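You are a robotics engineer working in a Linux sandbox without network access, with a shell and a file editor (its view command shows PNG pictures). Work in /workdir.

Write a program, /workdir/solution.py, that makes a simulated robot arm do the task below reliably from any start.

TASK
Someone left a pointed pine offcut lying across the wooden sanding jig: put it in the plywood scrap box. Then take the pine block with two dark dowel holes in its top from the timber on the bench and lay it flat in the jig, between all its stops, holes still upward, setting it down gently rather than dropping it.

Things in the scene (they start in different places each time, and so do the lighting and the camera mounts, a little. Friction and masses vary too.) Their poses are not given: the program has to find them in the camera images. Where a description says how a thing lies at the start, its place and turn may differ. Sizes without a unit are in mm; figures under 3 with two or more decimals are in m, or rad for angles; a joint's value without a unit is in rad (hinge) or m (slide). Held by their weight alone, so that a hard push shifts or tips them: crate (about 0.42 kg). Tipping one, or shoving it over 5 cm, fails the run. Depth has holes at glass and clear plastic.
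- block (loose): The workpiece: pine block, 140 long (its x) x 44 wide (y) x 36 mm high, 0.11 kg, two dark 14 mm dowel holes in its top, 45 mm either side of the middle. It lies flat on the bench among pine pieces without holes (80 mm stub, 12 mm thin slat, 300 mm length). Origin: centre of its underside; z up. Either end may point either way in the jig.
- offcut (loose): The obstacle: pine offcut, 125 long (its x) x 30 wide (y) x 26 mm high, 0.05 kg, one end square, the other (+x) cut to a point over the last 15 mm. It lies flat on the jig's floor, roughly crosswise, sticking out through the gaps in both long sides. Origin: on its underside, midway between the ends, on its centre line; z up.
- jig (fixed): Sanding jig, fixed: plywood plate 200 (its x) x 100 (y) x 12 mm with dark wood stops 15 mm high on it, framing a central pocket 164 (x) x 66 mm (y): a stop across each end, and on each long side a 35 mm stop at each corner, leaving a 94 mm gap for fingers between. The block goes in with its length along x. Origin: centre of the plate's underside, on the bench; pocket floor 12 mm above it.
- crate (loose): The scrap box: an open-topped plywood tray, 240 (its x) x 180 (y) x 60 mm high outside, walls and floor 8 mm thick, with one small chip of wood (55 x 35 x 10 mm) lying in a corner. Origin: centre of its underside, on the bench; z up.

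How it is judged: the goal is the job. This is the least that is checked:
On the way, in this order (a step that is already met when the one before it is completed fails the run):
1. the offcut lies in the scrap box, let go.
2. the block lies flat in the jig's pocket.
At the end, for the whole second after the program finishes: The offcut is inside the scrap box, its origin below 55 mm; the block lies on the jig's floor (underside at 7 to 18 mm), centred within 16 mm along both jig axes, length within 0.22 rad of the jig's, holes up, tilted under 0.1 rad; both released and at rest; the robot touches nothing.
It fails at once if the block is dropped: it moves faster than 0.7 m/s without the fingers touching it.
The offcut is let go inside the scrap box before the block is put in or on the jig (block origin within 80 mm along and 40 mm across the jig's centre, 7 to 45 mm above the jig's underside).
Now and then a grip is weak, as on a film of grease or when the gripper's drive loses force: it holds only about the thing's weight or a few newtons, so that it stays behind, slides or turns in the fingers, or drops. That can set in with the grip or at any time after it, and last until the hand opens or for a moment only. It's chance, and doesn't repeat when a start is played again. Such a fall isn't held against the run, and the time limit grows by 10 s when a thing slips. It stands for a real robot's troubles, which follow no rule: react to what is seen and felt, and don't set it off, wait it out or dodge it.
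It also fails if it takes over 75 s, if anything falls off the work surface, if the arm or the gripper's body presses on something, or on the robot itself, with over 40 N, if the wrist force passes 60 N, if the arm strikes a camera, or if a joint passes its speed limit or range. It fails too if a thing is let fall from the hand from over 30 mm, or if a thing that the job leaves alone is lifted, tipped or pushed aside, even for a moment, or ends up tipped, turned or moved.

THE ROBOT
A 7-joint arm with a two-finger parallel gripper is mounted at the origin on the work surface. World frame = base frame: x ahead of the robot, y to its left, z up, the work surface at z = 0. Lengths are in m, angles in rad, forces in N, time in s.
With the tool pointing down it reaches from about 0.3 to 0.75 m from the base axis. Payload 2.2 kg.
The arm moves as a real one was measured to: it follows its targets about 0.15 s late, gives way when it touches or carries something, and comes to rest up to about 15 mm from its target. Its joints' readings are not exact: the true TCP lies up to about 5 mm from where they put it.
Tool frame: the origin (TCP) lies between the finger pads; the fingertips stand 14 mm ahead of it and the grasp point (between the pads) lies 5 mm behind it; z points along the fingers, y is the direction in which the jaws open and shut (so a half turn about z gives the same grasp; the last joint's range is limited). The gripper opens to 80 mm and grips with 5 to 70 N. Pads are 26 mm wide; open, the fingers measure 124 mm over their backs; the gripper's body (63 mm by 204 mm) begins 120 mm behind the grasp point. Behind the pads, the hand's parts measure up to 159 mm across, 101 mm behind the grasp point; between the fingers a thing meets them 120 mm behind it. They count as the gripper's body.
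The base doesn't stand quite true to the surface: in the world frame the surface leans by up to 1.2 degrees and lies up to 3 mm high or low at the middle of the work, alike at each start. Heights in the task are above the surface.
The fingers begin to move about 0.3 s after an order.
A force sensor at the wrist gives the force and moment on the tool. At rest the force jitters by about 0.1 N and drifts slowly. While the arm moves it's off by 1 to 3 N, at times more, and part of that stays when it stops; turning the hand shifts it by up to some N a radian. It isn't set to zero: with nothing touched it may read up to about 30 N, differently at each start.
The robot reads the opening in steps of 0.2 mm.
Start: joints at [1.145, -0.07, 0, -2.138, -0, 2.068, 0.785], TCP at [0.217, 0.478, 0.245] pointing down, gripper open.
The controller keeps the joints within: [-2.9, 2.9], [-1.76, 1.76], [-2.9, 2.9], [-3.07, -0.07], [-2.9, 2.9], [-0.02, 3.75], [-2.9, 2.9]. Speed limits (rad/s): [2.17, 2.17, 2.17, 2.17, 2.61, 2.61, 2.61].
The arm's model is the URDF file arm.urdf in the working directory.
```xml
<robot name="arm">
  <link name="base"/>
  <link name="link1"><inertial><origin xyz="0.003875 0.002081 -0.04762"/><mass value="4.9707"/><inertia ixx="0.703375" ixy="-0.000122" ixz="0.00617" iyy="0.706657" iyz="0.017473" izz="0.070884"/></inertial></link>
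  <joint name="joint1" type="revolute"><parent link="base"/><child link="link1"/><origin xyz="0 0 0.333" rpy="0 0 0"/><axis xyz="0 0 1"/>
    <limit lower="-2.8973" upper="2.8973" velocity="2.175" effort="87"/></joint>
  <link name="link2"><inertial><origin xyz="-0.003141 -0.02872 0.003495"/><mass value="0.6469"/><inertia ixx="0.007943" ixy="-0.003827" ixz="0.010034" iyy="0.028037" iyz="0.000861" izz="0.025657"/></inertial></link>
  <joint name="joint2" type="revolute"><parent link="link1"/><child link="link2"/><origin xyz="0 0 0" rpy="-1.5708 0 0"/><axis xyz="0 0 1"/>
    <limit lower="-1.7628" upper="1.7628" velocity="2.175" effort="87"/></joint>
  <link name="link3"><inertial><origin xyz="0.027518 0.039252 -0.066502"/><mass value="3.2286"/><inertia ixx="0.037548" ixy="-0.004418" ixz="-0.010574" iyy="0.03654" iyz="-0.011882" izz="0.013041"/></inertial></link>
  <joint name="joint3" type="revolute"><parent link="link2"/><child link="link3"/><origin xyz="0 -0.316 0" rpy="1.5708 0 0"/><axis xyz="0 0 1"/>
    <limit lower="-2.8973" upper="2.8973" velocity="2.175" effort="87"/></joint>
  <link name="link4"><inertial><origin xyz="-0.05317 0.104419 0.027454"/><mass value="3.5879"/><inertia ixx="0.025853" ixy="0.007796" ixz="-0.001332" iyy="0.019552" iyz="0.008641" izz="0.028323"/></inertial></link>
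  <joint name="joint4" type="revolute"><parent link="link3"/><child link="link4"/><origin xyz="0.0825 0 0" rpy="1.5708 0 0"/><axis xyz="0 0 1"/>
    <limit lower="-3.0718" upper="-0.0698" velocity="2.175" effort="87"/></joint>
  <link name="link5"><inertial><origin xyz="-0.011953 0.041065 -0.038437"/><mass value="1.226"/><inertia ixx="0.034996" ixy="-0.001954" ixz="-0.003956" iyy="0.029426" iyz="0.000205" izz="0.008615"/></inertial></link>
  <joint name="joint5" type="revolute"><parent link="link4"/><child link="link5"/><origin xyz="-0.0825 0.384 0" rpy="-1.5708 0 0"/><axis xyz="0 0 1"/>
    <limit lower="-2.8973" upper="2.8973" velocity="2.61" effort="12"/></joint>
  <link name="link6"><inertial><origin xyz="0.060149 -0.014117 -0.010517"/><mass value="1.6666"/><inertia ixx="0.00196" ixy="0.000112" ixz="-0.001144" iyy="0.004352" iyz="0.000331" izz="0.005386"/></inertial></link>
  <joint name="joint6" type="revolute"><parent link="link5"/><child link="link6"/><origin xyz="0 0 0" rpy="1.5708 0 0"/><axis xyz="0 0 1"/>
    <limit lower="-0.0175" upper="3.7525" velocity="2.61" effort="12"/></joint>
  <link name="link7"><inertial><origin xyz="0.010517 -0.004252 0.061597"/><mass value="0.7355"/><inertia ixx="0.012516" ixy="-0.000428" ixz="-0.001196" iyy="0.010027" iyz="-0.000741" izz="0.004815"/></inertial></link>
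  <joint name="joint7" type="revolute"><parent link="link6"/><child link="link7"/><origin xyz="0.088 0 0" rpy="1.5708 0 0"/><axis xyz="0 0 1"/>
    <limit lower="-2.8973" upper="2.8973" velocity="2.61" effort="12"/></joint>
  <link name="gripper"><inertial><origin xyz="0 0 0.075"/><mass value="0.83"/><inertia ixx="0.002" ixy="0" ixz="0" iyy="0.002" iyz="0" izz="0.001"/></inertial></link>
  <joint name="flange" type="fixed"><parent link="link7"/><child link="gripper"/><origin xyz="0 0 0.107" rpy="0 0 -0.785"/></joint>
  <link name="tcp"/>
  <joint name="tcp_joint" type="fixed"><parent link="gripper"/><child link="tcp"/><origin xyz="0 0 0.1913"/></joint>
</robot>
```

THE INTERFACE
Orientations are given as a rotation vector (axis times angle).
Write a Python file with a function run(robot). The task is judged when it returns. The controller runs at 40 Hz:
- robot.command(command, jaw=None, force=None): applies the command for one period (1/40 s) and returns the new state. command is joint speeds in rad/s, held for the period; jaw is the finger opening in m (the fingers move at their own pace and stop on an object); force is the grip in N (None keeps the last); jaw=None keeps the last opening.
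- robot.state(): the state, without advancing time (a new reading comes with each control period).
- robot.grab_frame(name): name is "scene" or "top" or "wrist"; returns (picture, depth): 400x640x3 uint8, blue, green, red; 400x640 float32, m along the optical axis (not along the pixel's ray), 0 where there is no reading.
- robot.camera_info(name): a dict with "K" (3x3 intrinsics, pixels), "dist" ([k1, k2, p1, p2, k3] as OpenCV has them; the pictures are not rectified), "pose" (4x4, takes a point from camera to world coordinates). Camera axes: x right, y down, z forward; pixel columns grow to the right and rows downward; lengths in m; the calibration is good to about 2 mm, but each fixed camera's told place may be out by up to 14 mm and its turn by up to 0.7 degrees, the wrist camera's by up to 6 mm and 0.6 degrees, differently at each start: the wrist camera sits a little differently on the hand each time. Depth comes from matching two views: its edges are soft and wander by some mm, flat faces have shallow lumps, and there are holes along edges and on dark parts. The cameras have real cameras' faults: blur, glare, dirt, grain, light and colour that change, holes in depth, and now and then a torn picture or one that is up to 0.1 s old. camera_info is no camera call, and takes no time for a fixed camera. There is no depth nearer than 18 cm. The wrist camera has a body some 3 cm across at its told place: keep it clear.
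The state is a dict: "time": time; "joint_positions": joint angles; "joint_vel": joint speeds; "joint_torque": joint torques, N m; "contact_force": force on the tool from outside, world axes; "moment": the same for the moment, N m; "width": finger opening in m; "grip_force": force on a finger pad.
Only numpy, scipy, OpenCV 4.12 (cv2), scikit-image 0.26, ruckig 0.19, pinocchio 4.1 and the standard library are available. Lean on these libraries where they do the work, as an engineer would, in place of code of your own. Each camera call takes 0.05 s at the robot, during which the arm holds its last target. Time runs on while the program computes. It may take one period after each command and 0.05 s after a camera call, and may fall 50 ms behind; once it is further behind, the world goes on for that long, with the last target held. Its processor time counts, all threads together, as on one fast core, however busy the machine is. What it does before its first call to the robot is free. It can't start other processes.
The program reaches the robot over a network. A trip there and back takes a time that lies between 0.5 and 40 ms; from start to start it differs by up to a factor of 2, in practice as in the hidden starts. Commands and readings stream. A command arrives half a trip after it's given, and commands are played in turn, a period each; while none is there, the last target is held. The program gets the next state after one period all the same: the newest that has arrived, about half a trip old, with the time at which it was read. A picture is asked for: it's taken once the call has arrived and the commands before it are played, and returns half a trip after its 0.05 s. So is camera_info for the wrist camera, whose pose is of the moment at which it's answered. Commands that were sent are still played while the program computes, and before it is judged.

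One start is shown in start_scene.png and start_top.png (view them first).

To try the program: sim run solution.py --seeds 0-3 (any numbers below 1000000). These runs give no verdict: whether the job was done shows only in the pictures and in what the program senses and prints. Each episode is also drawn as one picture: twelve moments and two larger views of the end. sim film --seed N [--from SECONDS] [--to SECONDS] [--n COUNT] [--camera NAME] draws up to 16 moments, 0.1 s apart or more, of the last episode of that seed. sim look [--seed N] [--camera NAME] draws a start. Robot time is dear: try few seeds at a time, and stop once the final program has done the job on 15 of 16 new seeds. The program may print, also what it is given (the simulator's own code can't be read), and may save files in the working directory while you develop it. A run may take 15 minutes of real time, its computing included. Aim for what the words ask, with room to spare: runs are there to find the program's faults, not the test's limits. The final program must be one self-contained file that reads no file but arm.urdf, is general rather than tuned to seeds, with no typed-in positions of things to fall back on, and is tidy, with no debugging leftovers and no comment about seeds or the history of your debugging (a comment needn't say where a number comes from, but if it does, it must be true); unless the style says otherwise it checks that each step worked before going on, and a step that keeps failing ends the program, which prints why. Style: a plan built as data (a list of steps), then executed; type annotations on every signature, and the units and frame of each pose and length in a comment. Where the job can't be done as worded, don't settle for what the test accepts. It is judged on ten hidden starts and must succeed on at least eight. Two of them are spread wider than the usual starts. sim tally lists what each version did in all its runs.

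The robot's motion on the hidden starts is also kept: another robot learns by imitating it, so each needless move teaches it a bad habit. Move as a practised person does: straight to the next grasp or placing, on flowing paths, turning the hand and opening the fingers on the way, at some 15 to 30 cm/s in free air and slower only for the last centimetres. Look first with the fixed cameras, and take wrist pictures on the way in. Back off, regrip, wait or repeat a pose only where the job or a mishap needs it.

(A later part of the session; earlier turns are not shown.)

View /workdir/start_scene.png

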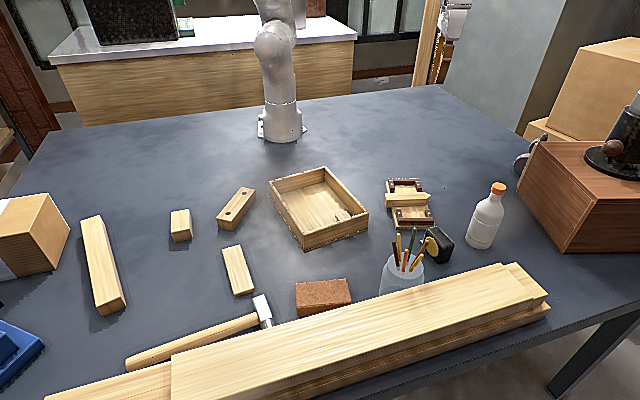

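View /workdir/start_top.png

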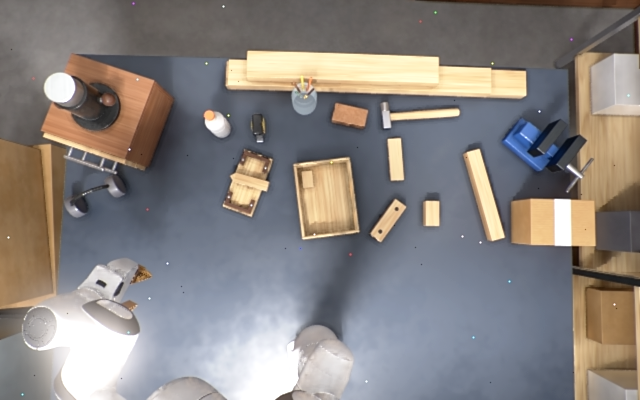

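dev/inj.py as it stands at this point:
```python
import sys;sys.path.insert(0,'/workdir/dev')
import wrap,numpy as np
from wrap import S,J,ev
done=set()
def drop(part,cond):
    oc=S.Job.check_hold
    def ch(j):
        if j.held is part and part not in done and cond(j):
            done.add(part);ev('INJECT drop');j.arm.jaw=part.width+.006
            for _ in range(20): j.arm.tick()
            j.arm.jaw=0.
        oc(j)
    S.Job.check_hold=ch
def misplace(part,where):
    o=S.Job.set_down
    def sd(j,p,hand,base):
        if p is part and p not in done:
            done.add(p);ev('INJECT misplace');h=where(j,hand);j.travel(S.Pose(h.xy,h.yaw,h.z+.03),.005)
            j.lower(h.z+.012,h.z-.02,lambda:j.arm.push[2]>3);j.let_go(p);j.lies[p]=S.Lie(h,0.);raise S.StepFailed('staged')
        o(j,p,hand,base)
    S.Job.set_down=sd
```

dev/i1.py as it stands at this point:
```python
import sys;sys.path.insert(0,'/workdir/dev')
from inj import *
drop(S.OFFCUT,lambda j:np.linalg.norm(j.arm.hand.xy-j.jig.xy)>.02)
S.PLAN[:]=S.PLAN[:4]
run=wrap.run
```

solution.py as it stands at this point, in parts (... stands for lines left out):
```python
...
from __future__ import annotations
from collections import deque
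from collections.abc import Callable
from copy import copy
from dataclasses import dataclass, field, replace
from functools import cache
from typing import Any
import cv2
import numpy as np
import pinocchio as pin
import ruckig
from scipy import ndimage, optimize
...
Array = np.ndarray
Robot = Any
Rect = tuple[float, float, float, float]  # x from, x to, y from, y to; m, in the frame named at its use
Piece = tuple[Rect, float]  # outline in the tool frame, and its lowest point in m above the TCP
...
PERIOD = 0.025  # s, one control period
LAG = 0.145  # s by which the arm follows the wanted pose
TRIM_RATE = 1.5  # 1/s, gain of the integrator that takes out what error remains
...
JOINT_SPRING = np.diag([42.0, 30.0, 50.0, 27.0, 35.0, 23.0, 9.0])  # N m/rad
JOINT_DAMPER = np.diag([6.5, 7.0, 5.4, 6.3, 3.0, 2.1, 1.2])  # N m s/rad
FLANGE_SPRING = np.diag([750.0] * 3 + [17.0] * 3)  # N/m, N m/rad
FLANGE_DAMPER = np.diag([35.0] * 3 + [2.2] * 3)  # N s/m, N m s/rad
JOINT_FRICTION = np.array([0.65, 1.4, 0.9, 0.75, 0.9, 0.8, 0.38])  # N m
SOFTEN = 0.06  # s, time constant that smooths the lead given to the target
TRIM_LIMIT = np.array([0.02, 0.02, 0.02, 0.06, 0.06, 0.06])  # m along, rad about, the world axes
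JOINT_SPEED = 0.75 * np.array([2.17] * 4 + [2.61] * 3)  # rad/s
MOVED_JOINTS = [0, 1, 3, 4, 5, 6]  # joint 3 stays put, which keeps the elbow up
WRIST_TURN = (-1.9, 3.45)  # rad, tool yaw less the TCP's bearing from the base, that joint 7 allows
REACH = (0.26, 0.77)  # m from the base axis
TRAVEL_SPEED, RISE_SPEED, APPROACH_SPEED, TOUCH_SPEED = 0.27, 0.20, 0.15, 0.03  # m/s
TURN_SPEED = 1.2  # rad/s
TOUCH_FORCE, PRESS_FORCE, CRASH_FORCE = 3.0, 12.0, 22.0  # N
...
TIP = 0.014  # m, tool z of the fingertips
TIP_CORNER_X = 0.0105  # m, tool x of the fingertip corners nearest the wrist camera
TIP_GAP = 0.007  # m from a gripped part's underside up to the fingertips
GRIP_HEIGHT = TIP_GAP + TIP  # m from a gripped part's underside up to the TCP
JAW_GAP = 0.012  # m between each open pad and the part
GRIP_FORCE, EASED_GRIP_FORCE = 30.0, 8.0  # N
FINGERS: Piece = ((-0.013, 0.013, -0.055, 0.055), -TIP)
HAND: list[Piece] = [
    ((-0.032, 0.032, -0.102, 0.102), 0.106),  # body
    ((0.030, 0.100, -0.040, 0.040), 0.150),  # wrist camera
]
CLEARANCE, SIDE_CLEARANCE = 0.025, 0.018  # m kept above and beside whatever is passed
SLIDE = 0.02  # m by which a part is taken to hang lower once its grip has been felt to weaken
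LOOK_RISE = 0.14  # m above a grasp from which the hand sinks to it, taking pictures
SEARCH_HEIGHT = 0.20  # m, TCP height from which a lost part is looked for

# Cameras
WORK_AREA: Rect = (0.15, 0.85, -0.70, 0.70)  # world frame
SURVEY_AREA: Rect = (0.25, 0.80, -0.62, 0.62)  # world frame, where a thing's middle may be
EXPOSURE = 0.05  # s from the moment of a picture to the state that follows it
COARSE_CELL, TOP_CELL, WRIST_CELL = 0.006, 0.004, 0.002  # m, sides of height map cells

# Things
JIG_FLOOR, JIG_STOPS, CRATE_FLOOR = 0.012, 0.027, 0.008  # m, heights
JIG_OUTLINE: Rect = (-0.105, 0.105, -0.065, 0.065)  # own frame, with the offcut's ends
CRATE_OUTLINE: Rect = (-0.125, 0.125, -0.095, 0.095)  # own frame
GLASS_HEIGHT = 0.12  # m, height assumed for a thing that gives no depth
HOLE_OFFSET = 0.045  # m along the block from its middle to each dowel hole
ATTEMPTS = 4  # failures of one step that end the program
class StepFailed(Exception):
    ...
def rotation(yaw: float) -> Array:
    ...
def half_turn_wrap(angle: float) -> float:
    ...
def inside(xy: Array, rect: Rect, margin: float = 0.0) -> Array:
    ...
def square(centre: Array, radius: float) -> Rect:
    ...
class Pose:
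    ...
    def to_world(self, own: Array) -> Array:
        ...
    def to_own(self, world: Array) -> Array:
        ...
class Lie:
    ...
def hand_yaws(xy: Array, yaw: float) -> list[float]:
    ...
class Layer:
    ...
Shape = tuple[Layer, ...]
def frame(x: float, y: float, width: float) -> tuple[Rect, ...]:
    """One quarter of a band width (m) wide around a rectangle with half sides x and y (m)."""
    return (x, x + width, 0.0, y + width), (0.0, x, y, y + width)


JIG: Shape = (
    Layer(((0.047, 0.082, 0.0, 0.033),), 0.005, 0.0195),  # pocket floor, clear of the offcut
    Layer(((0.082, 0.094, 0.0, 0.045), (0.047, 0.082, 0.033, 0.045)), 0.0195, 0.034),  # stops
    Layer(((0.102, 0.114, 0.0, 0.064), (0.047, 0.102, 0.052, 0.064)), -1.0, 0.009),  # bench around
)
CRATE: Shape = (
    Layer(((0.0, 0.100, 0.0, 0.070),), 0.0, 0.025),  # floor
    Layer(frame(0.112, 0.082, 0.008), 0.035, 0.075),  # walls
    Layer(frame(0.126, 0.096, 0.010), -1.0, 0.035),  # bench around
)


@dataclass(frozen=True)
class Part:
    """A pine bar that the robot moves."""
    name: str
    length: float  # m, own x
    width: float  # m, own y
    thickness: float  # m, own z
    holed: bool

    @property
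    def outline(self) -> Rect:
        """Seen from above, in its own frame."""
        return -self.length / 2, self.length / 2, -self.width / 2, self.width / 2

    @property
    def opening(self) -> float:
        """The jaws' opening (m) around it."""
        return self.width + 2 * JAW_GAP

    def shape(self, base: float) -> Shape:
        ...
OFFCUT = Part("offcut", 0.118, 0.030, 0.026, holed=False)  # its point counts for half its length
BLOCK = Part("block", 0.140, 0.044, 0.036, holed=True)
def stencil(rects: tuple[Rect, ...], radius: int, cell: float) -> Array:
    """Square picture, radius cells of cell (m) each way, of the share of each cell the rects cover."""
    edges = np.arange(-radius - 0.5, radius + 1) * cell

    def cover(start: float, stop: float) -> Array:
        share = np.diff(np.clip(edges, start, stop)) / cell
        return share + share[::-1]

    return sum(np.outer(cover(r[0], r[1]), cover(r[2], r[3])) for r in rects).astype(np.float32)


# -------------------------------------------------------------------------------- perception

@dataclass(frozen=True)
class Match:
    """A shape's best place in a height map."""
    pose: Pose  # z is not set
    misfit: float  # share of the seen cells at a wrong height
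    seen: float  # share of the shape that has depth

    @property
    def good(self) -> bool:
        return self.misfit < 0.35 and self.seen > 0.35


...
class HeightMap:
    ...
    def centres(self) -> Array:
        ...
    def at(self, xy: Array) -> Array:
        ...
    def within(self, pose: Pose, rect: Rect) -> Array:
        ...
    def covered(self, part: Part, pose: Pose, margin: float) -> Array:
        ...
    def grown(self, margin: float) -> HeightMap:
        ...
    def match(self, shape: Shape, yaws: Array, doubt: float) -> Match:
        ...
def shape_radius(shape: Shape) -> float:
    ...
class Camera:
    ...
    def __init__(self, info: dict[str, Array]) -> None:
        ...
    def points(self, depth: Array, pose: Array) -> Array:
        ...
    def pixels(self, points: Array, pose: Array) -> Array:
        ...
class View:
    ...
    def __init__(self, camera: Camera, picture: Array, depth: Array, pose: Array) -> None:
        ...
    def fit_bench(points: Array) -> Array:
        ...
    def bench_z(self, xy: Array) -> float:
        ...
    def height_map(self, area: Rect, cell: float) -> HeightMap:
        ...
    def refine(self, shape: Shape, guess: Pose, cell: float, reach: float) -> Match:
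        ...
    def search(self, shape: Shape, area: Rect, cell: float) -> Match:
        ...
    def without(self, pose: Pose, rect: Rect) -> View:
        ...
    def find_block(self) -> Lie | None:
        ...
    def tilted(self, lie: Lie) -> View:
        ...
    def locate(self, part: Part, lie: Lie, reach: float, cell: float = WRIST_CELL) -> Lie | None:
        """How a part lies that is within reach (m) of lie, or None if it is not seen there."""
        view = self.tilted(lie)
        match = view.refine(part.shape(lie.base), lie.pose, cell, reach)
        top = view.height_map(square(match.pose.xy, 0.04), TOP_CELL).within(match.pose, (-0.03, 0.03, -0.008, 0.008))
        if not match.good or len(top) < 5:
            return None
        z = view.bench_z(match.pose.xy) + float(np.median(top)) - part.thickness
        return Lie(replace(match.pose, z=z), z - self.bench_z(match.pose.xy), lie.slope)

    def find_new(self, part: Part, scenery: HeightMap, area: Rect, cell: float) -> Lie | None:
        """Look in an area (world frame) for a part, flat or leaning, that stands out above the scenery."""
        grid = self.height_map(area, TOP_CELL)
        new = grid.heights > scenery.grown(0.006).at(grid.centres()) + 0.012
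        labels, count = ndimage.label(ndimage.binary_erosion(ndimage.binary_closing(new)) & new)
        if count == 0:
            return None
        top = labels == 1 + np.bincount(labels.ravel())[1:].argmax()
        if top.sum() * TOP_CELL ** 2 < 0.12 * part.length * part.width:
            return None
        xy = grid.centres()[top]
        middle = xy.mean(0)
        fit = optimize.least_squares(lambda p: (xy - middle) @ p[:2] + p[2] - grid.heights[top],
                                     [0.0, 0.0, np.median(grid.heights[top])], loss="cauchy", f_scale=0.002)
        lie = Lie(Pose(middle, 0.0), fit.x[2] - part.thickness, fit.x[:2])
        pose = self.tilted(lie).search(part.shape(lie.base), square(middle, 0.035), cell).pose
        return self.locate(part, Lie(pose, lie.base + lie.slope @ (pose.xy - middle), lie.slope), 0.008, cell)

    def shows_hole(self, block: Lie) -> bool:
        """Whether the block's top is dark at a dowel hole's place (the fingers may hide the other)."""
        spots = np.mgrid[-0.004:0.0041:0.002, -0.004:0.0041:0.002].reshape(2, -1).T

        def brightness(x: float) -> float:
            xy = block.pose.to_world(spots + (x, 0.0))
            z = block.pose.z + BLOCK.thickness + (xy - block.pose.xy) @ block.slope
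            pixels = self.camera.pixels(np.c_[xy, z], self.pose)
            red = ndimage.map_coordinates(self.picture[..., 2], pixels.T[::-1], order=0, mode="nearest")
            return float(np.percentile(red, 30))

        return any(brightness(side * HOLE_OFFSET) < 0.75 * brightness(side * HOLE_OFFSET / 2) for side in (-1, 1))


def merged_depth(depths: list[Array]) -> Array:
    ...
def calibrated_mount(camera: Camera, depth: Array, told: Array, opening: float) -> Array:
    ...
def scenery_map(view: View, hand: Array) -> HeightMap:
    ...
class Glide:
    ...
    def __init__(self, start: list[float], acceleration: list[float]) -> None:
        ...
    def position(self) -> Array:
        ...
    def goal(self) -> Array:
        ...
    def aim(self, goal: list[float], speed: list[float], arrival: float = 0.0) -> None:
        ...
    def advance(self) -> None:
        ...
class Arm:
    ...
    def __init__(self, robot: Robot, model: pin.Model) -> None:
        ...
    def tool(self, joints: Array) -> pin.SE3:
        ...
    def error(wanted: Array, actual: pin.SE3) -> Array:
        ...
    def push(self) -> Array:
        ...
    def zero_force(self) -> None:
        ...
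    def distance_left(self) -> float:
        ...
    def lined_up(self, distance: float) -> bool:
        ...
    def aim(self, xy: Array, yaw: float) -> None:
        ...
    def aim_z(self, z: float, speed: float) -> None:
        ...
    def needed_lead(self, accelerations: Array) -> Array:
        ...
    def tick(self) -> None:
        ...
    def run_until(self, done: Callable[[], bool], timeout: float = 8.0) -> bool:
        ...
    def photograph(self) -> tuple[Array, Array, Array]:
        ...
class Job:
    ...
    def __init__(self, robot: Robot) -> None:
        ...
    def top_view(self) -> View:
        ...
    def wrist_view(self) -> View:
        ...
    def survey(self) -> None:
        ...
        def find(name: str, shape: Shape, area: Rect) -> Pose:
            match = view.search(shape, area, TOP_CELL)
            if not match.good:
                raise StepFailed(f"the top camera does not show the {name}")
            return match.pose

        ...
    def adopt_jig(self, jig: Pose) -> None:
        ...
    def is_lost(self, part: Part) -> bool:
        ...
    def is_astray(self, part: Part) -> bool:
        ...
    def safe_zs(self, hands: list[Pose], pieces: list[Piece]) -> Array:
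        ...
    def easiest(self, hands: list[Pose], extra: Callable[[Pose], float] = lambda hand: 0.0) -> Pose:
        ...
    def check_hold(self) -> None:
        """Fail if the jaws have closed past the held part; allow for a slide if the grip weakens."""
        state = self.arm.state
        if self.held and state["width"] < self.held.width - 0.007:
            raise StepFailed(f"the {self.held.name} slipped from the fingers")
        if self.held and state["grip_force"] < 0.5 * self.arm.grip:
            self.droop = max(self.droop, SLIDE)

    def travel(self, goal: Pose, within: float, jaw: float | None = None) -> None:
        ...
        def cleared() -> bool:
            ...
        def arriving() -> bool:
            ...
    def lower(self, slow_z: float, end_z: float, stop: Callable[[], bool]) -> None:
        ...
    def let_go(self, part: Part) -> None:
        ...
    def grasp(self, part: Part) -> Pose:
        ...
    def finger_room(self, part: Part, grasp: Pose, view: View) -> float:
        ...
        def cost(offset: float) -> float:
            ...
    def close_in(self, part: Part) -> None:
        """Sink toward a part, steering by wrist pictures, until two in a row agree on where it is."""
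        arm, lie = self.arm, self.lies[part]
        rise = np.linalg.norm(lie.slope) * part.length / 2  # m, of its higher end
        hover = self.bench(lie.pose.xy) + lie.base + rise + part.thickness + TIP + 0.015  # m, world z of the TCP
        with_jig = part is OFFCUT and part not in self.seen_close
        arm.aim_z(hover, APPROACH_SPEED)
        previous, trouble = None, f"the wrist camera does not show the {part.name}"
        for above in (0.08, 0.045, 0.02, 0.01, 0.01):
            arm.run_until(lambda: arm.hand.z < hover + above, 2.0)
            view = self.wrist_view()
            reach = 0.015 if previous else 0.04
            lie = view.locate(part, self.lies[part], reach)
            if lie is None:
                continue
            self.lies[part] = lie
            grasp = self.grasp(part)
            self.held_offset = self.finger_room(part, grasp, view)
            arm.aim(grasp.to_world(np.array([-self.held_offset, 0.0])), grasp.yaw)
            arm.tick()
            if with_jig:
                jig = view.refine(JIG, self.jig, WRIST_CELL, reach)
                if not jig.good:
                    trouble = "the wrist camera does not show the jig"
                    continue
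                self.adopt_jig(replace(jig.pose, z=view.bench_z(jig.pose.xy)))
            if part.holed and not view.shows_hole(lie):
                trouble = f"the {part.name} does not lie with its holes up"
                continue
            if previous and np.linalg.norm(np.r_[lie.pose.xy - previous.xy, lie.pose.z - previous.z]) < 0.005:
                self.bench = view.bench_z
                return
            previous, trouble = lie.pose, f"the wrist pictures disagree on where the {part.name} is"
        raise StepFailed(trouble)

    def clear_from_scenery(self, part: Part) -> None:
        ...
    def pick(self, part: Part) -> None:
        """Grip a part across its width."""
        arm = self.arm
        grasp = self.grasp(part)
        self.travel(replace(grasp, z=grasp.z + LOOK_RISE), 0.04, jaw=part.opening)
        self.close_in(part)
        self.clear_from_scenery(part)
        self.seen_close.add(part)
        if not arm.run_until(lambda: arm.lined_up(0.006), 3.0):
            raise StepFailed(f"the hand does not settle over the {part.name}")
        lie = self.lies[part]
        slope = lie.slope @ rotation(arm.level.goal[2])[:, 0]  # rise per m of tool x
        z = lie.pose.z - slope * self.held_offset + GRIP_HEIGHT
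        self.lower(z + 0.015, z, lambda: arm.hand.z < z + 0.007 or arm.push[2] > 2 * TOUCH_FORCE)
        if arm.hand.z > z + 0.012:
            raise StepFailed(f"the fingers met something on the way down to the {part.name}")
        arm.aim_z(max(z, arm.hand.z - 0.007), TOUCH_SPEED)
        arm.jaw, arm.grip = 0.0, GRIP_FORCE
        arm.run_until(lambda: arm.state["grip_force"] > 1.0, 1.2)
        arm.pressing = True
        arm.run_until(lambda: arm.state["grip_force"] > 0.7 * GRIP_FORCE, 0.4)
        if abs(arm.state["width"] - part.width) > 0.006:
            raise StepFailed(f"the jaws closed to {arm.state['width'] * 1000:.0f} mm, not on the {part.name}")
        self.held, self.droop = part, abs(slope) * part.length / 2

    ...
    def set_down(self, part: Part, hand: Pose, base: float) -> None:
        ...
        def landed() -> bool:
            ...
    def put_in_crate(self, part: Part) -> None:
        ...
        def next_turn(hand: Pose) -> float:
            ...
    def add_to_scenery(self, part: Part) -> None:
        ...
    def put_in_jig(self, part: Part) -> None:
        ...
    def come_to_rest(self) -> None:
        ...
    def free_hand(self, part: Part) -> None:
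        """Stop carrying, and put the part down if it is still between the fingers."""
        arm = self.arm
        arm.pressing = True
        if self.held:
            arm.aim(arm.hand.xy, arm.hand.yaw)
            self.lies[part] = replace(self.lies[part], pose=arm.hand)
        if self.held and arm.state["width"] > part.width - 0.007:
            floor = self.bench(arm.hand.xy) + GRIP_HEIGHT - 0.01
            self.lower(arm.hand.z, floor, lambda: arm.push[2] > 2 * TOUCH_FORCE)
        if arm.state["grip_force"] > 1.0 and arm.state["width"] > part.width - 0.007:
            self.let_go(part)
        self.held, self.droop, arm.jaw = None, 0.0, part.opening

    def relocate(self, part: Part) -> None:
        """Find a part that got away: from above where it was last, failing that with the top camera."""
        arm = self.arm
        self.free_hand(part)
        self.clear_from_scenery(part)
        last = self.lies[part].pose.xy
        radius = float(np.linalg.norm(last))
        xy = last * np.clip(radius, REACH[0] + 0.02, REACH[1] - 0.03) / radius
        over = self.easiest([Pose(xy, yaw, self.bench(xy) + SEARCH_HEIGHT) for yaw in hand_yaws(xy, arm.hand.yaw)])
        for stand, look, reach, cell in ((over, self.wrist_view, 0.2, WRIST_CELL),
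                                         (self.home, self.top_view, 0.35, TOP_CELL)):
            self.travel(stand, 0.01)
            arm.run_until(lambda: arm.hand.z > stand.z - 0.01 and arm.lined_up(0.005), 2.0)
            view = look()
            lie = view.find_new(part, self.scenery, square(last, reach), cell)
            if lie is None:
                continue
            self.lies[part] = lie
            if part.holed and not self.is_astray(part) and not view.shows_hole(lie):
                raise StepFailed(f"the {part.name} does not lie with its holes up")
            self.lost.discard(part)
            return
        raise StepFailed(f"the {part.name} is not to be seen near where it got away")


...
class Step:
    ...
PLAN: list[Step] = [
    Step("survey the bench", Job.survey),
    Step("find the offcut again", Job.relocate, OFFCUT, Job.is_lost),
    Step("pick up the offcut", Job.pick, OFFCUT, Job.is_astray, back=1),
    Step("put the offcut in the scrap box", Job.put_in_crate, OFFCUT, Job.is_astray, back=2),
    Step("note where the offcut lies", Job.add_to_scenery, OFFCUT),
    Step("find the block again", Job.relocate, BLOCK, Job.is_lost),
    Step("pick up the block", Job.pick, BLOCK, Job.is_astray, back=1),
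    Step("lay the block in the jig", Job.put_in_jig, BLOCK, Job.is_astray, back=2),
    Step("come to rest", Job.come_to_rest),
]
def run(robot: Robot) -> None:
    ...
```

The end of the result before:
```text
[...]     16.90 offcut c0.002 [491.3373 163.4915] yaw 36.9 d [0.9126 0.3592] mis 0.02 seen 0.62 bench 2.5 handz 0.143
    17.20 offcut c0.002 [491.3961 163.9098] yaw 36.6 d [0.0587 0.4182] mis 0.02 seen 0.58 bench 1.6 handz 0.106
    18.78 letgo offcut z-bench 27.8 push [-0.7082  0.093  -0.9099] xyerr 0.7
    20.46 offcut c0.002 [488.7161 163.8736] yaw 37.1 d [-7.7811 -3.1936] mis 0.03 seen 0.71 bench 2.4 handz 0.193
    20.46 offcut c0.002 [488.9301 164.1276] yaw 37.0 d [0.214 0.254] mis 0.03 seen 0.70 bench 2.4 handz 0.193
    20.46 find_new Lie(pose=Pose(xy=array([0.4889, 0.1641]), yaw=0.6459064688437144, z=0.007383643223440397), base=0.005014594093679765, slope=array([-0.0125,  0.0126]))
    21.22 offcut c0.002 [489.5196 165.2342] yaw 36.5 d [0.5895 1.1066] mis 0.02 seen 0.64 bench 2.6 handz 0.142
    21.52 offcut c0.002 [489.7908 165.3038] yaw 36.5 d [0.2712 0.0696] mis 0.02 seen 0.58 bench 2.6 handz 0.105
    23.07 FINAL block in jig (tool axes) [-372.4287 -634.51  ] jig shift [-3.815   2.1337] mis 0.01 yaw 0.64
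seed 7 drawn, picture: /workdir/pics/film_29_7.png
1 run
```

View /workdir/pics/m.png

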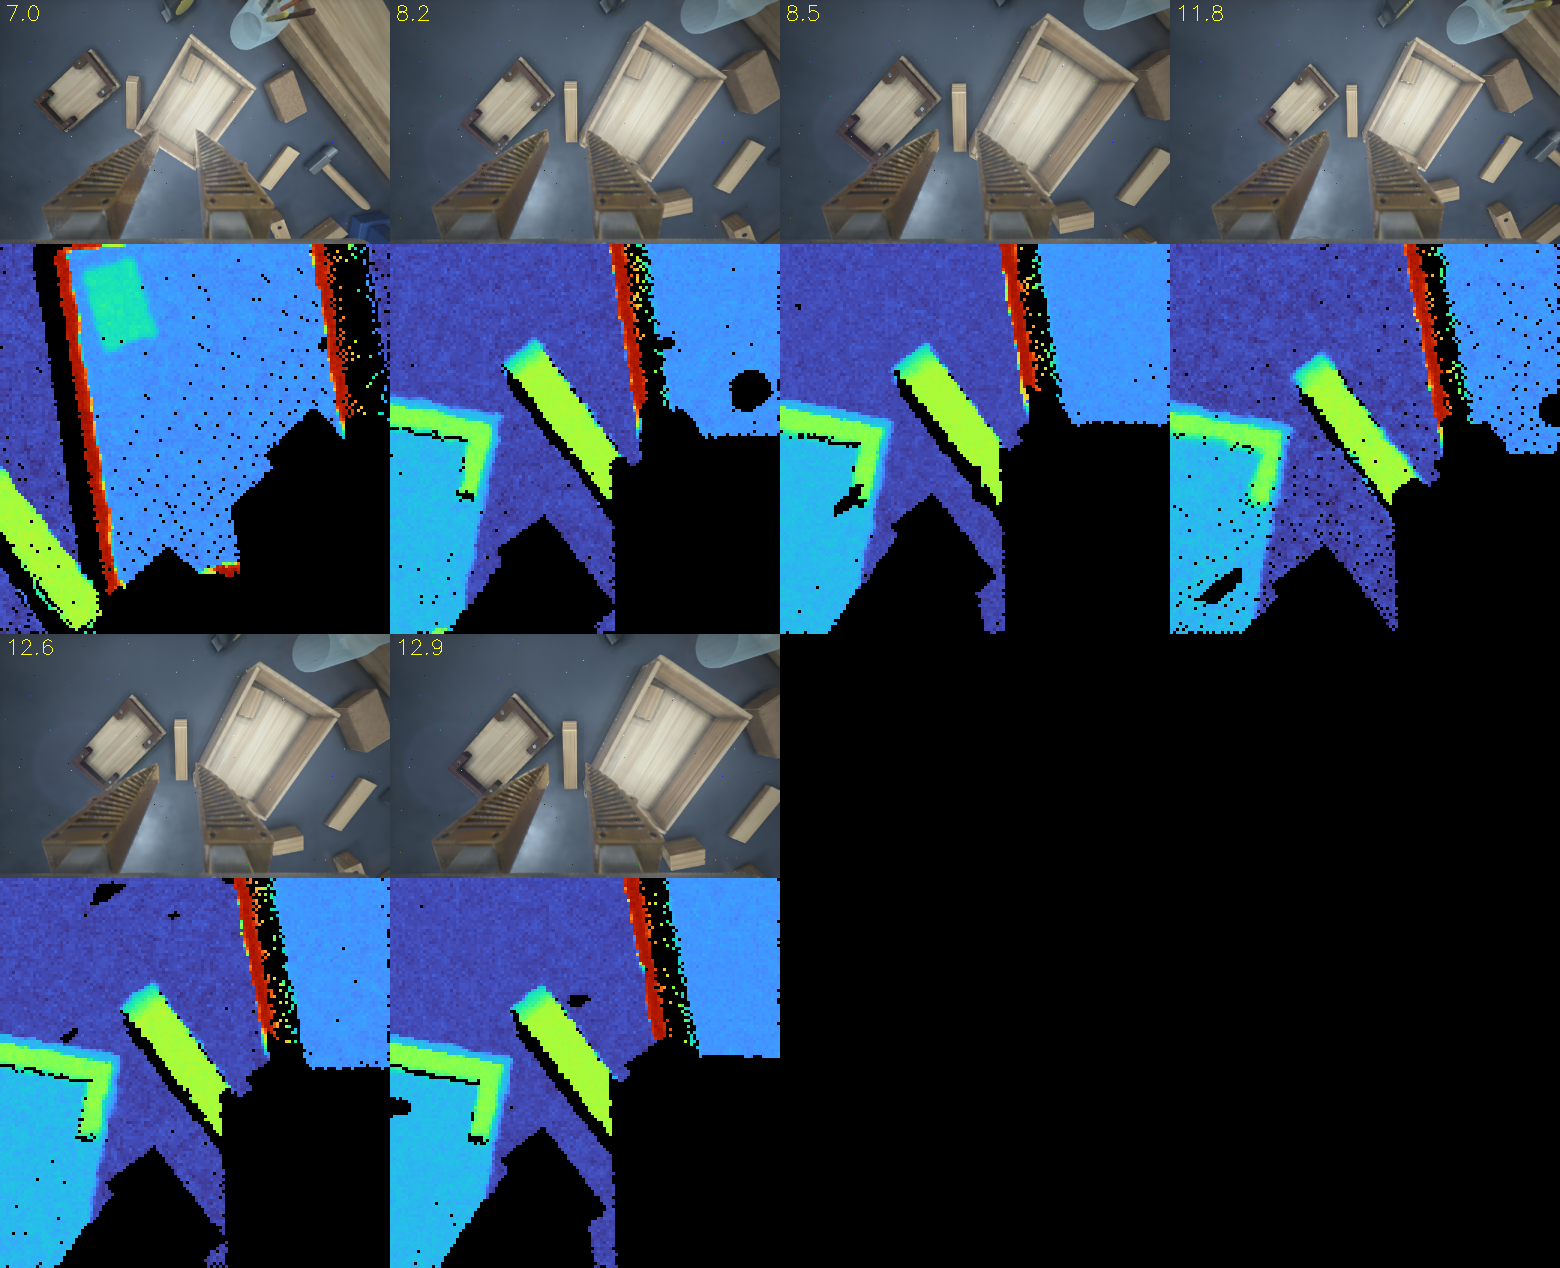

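```bash
cd /workdir; python3 - <<'E'
s=open('solution.py').read()
def rep(a,b):
    global s
    assert s.count(a)==1,a
    s=s.replace(a,b)
rep('''    @property
    def good(self) -> bool:
        return self.misfit < 0.35 and self.seen > 0.35
''','''    def fits(self, misfit: float) -> bool:
        """Whether enough of the shape is seen, with less than the share misfit at a wrong height."""
        return self.misfit < misfit and self.seen > 0.35
''')
rep("        if not match.good or len(top) < 5:","        if not match.fits(CLOSE_FIT) or len(top) < 5:")
rep("            if not match.good:","            if not match.fits(ROUGH_FIT):")
rep("if not jig.good:","if not jig.fits(CLOSE_FIT):")
rep("COARSE_CELL, TOP_CELL, WRIST_CELL =","ROUGH_FIT, CLOSE_FIT = 0.35, 0.17  # share of a shape that may be at a wrong height\nCOARSE_CELL, TOP_CELL, WRIST_CELL =")
a=s.index("    def find_new(");b=s.index("    def shows_hole")
s=s[:a]+'''    def find_new(self, part: Part, scenery: HeightMap, area: Rect, cell: float) -> Lie | None:
        """Look in an area (world frame) for a part, flat or leaning, that stands out above the scenery."""
        grid = self.height_map(area, TOP_CELL)
        centres = grid.centres()
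        new = grid.heights > scenery.grown(0.006).at(centres) + 0.016
        labels, _ = ndimage.label(ndimage.binary_erosion(ndimage.binary_closing(new)) & new)
        areas = np.bincount(labels.ravel())[1:] * TOP_CELL ** 2
        for label in np.argsort(-areas)[:3]:
            if areas[label] < 0.12 * part.length * part.width:
                break
            patch = labels == label + 1
            lie = self.fit_to_patch(part, centres[patch], grid.heights[patch], cell)
            if lie and lie.base > -0.005 and inside(lie.pose.to_own(centres[patch]), part.outline, 0.004).mean() > 0.6:
                return lie
        return None

    def fit_to_patch(self, part: Part, xy: Array, heights: Array, cell: float) -> Lie | None:
        """How a part lies whose top includes the points xy (n, 2; m, world) at heights (m), if it fits."""
        middle = xy.mean(0)
        plane = optimize.least_squares(lambda p: (xy - middle) @ p[:2] + p[2] - heights,
                                       [0.0, 0.0, np.median(heights)], loss="cauchy", f_scale=0.002).x
        slope, base = plane[:2], plane[2] - part.thickness
        if np.linalg.norm(slope) > 0.8:
            return None
        pose = self.tilted(Lie(Pose(middle, 0.0), base, slope)).search(part.shape(base), square(middle, 0.04), cell).pose
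        return self.locate(part, Lie(pose, base + slope @ (pose.xy - middle), slope), 0.008, cell)

'''+s[b:]
rep('''    @property
    def opening''','''    def is_between(self, opening: float) -> bool:
        """Whether jaws that stand at opening (m) can have it between them, flat or on its side."""
        return self.thickness - 0.006 < opening < self.width + 0.007

    @property
    def opening''')
rep('''if self.held and state["width"] < self.held.width - 0.007:''','''if self.held and not self.held.is_between(state["width"]):''')
rep('''if abs(arm.state["width"] - part.width) > 0.006:''','''if not part.is_between(arm.state["width"]):''')
rep('''if self.held and arm.state["width"] > part.width - 0.007:''','''if self.held and part.is_between(arm.state["width"]):''')
rep('''if arm.state["grip_force"] > 1.0 and arm.state["width"] > part.width - 0.007:''','''if arm.state["grip_force"] > 1.0 and arm.state["width"] > 0.005:''')
rep("if part.holed and not self.is_astray(part) and not view.shows_hole(lie):","if part.holed and not view.shows_hole(lie):")
open('solution.py','w').write(s)
E
cat > dev/i2.py <<'E'
import sys;sys.path.insert(0,'/workdir/dev')
from inj import *
drop(S.OFFCUT,lambda j:np.linalg.norm(j.arm.hand.xy-j.jig.xy)>.02)
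misplace(S.BLOCK,lambda j,h:S.Pose(j.jig.to_world(np.array([.03,0.])),h.yaw+.05,h.z+.015))
run=wrap.run
E
cat > dev/i3.py <<'E'
import sys;sys.path.insert(0,'/workdir/dev')
from inj import *
def wall(x):
    def f(j,h):
        xy=j.crate.to_world(np.array([j.free_end*x,0.]));return S.Pose(xy,min(S.hand_yaws(xy,j.crate.yaw),key=lambda y:abs(y-j.arm.hand.yaw)),j.bench(xy)+.06+.021)
    return f
misplace(S.OFFCUT,wall(.095));misplace(S.BLOCK,wall(.14))
run=wrap.run
E
sim run dev/i2.py --seeds 7 | grep -v ' c0.004';sim run dev/i3.py --seeds 3
```

```text
seed 7: ran (35.25 s, 0.27 s of it while the program computed)
  peaks (forces smoothed over 0.04 s; joint_speed as a share of its limit): {'wrist_N': 7.04, 'joint_speed': 0.42}
  printed:
    5.8 s: could not put the offcut in the scrap box: the offcut slipped from the fingers
    27.0 s: could not lay the block in the jig: staged
    Done: the offcut is in the scrap box and the block lies in the jig.
    /workdir/data/run_16_30057.pkl [0.0029 0.0015]
    2.20 offcut c0.002 [416.2282 280.2692] yaw 70.2 d [4.9242 9.0764] mis 0.03 seen 0.65 bench 4.1 handz 0.153
    2.28 jig c0.002 [416.9612 280.4904] yaw 169.1 d [2.434  0.0743] mis 0.04 seen 0.82 bench 4.1 handz 0.140
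    2.51 offcut c0.002 [416.6889 281.3823] yaw 69.4 d [0.4607 1.1131] mis 0.03 seen 0.60 bench 4.2 handz 0.115
    2.58 jig c0.002 [417.1923 280.6119] yaw 169.1 d [0.231  0.1215] mis 0.03 seen 0.75 bench 4.2 handz 0.106
    4.06 held w 27.9 off 0.0 z-under 22.5 xyerr 0.7
    4.76 INJECT drop
    6.88 offcut c0.002 [488.206  212.9447] yaw 149.6 d [-3.6511  1.6959] mis 0.21 seen 0.90 bench 2.5 handz 0.193
    6.88 offcut c0.002 [489.5574 211.9219] yaw 149.8 d [ 1.3514 -1.0228] mis 0.22 seen 0.91 bench 3.1 handz 0.193
    6.88 find_new None
    9.49 find_new Lie(pose=Pose(xy=array([0.4871, 0.17  ]), yaw=0.5115077444697227, z=-0.0023406389967433293), base=0.001067252544491215, slope=array([ 0.0227, -0.0018]))
    11.85 offcut c0.002 [491.7615 172.627 ] yaw 31.5 d [4.6558 2.6023] mis 0.04 seen 0.65 bench 1.4 handz 0.139
    12.13 offcut c0.002 [491.5615 172.9251] yaw 31.0 d [-0.1999  0.2981] mis 0.03 seen 0.60 bench 2.6 handz 0.105
    13.71 held w 27.9 off 0.0 z-under 22.6 xyerr 0.8
    16.31 letgo offcut z-bench 31.5 push [-0.5283  0.9159  3.1946] xyerr 1.2
    17.38 offcut c0.002 [573.387   41.2803] yaw 40.7 d [0.5359 2.444 ] mis 0.04 seen 0.56 bench 2.7 handz 0.089
    17.38 RESULT offcut [2.0223 1.4733] yaw -0.015 h 9.3
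    19.97 block c0.002 [ 487.9304 -450.3976] yaw 69.7 d [-5.5417  0.8651] mis 0.03 seen 0.58 bench -3.0 handz 0.142
    20.24 block c0.002 [ 488.1733 -449.9832] yaw 69.5 d [0.2428 0.4144] mis 0.04 seen 0.56 bench -3.9 handz 0.109
    21.88 INJECT misplace
    26.55 letgo block z-bench 55.6 push [ 0.2556 -1.7879  3.1813] xyerr 2.0
    28.02 block c0.002 [389.1671 284.0207] yaw 171.8 d [-2.7018 -2.3008] mis 0.03 seen 0.57 bench 5.5 handz 0.187
    28.02 block c0.002 [389.5884 283.9769] yaw 171.6 d [ 0.4213 -0.0438] mis 0.03 seen 0.58 bench 4.2 handz 0.187
    28.02 find_new Lie(pose=Pose(xy=array([0.3896, 0.284 ]), yaw=2.995470268509382, z=0.025851359011778374), base=0.021618440082262914, slope=array([-0.1237,  0.0249]))
    28.59 block c0.002 [389.332  284.6492] yaw 171.1 d [-0.2564  0.6723] mis 0.03 seen 0.54 bench 4.4 handz 0.170
    28.84 block c0.002 [390.1407 284.591 ] yaw 171.4 d [ 0.8087 -0.0582] mis 0.03 seen 0.50 bench 4.3 handz 0.137
    30.48 held w 42.6 off 0.0 z-under 22.5 xyerr 0.4
    32.30 letgo block z-bench 41.0 push [-0.5655 -0.1375  3.179 ] xyerr 1.6
    33.38 block c0.002 [419.0041 281.2103] yaw -10.8 d [1.8118 0.5984] mis 0.04 seen 0.54 bench 4.3 handz 0.094
    33.38 RESULT block [1.6659 0.9303] yaw 0.002 h 13.2
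    33.95 FINAL block in jig (tool axes) [0.698  1.0243] jig shift [ 0.9681 -0.0945] mis 0.02 yaw -0.19
seed 7 drawn, picture: /workdir/pics/film_30_7.png
1 run
seed 3: ran (27.22 s, 0.43 s of it while the program computed)
  peaks (forces smoothed over 0.04 s; joint_speed as a share of its limit): {'wrist_N': 9.99, 'joint_speed': 0.63}
  printed:
    7.3 s: could not put the offcut in the scrap box: staged
    22.5 s: could not lay the block in the jig: staged
    24.9 s: could not pick up the block: the block does not lie with its holes up
    25.5 s: could not find the block again: the block does not lie with its holes up
    25.5 s: could not find the block again: the block does not lie with its holes up
    25.5 s: could not find the block again: the block does not lie with its holes up
    25.5 s: could not find the block again: the block does not lie with its holes up
    Stopped: 4 tries to find the block again failed, the last because the block does not lie with its holes up.
    /workdir/data/run_17_31668.pkl [ 0.0017 -0.    ]
    2.02 offcut c0.002 [396.7394 333.2498] yaw 91.7 d [-0.5647 13.8337] mis 0.02 seen 0.65 bench 7.5 handz 0.154
    2.09 jig c0.002 [403.322  332.9793] yaw 4.6 d [0.7948 7.5725] mis 0.03 seen 0.83 bench 7.4 handz 0.143
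    2.32 offcut c0.002 [396.9748 333.4412] yaw 91.3 d [0.2355 0.1914] mis 0.03 seen 0.62 bench 7.4 handz 0.117
    2.40 jig c0.002 [403.6239 332.9698] yaw 5.1 d [ 0.3019 -0.0096] mis 0.03 seen 0.76 bench 7.3 handz 0.106
    3.88 INJECT misplace
    6.90 letgo offcut z-bench 81.4 push [ 0.3402 -0.4822  3.1685] xyerr 1.6
    8.25 offcut c0.002 [462.4093  88.4317] yaw 172.0 d [10.1052 -0.7529] mis 0.04 seen 0.42 bench -12.3 handz 0.199
    8.25 offcut c0.002 [462.6237  88.2183] yaw 172.2 d [ 0.2144 -0.2135] mis 0.04 seen 0.42 bench 4.3 handz 0.199
    8.25 find_new Lie(pose=Pose(xy=array([0.4626, 0.0882]), yaw=3.0060698093358114, z=0.04084085533044737), base=0.03635282539484387, slope=array([-0.5915,  0.0899]))
    8.25 offcut c0.002 [462.0526  87.838 ] yaw 170.8 d [-0.571  -0.3802] mis 0.04 seen 0.46 bench 5.1 handz 0.199
    8.89 offcut c0.002 [461.7443  88.4723] yaw 172.5 d [-0.3084  0.6343] mis 0.04 seen 0.51 bench 4.8 handz 0.174
    10.67 held w 27.7 off 0.0 z-under 22.4 xyerr 0.5
    14.14 letgo offcut z-bench 29.6 push [-3.5095  0.075  11.2924] xyerr 0.4
    15.27 offcut c0.002 [501.6687  82.3736] yaw 172.2 d [-9.1349  0.9992] mis 0.04 seen 0.60 bench 5.7 handz 0.092
    15.27 RESULT offcut [9.1866 0.2296] yaw -0.002 h 9.0
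    17.20 block c0.002 [ 514.7177 -237.4126] yaw 102.4 d [-3.3388 -1.1392] mis 0.03 seen 0.58 bench 1.1 handz 0.145
    17.48 block c0.002 [ 515.1642 -237.705 ] yaw 102.7 d [ 0.4465 -0.2924] mis 0.04 seen 0.56 bench 1.0 handz 0.111
    19.07 INJECT misplace
    22.07 letgo block z-bench 84.3 push [-2.9508 -1.6175  7.4772] xyerr 2.5
    23.40 block c0.002 [336.3619 101.7327] yaw 173.7 d [ 0.6011 -0.3332] mis 0.04 seen 0.65 bench 1.3 handz 0.196
    23.40 block c0.002 [335.798  101.9265] yaw 173.7 d [-0.5638  0.1938] mis 0.04 seen 0.66 bench 5.1 handz 0.196
    23.40 find_new Lie(pose=Pose(xy=array([0.3358, 0.1019]), yaw=3.03150242571485, z=0.03477016200864253), base=0.02935856535269633, slope=array([ 0.49  , -0.0592]))
    23.94 block c0.002 [338.1547 102.1734] yaw 173.3 d [2.3567 0.2469] mis 0.03 seen 0.64 bench 6.6 handz 0.195
    24.42 block c0.002 [339.7674 102.3532] yaw 172.2 d [1.6126 0.1798] mis 0.02 seen 0.54 bench 4.9 handz 0.176
    24.57 block c0.002 [340.1137 102.7025] yaw 171.9 d [0.3463 0.3493] mis 0.02 seen 0.53 bench 5.5 handz 0.153
    24.70 block c0.002 [338.9495 103.2479] yaw 172.5 d [-1.1642  0.5455] mis 0.03 seen 0.52 bench 4.7 handz 0.142
    24.77 block c0.002 [339.7624 102.8246] yaw 172.3 d [ 0.813  -0.4233] mis 0.02 seen 0.54 bench 5.7 handz 0.138
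    25.51 block c0.002 [339.045  102.8183] yaw 172.8 d [2.7436 2.0678] mis 0.03 seen 0.56 bench 11.0 handz 0.197
    25.51 block c0.002 [339.3761 102.7251] yaw 172.6 d [ 0.3311 -0.0931] mis 0.02 seen 0.56 bench 5.5 handz 0.197
    25.51 find_new Lie(pose=Pose(xy=array([0.3394, 0.1027]), yaw=3.0122921823352704, z=0.03658795527257736), base=0.031218795130598567, slope=array([ 0.492, -0.063]))
    25.51 block c0.002 [339.3096 102.6449] yaw 172.2 d [4.3399 1.9898] mis 0.02 seen 0.56 bench 10.8 handz 0.197
    25.51 block c0.002 [339.3724 102.6273] yaw 172.2 d [ 0.0628 -0.0177] mis 0.02 seen 0.56 bench 5.5 handz 0.197
    25.51 find_new Lie(pose=Pose(xy=array([0.3394, 0.1026]), yaw=3.005229070868277, z=0.03669650559982638), base=0.031273232481716436, slope=array([ 0.4917, -0.0538]))
    25.51 block c0.002 [339.2472 102.744 ] yaw 172.6 d [4.6199 1.9092] mis 0.03 seen 0.56 bench 10.6 handz 0.197
    25.51 block c0.002 [339.6192 102.7054] yaw 172.7 d [ 0.372  -0.0386] mis 0.03 seen 0.54 bench 5.7 handz 0.197
    25.51 find_new Lie(pose=Pose(xy=array([0.3396, 0.1027]), yaw=3.01344557350355, z=0.03666311998415251), base=0.031192622402198552, slope=array([ 0.4884, -0.0567]))
    25.51 block c0.002 [339.8311 102.2696] yaw 172.9 d [4.6472 4.0455] mis 0.02 seen 0.54 bench 12.2 handz 0.197
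    25.51 block c0.002 [339.9119 102.4216] yaw 173.4 d [0.0809 0.152 ] mis 0.03 seen 0.54 bench 5.5 handz 0.197
    25.51 find_new Lie(pose=Pose(xy=array([0.3399, 0.1024]), yaw=3.025885987357748, z=0.03700835878702328), base=0.0315426643500173, slope=array([ 0.4871, -0.0611]))
    25.51 FINAL block in jig (tool axes) [ 25.4379 238.7564] jig shift [ 6.3816 -1.6928] mis 0.03 yaw 3.01
seed 3 drawn, picture: /workdir/pics/film_31_3.png
1 run
```

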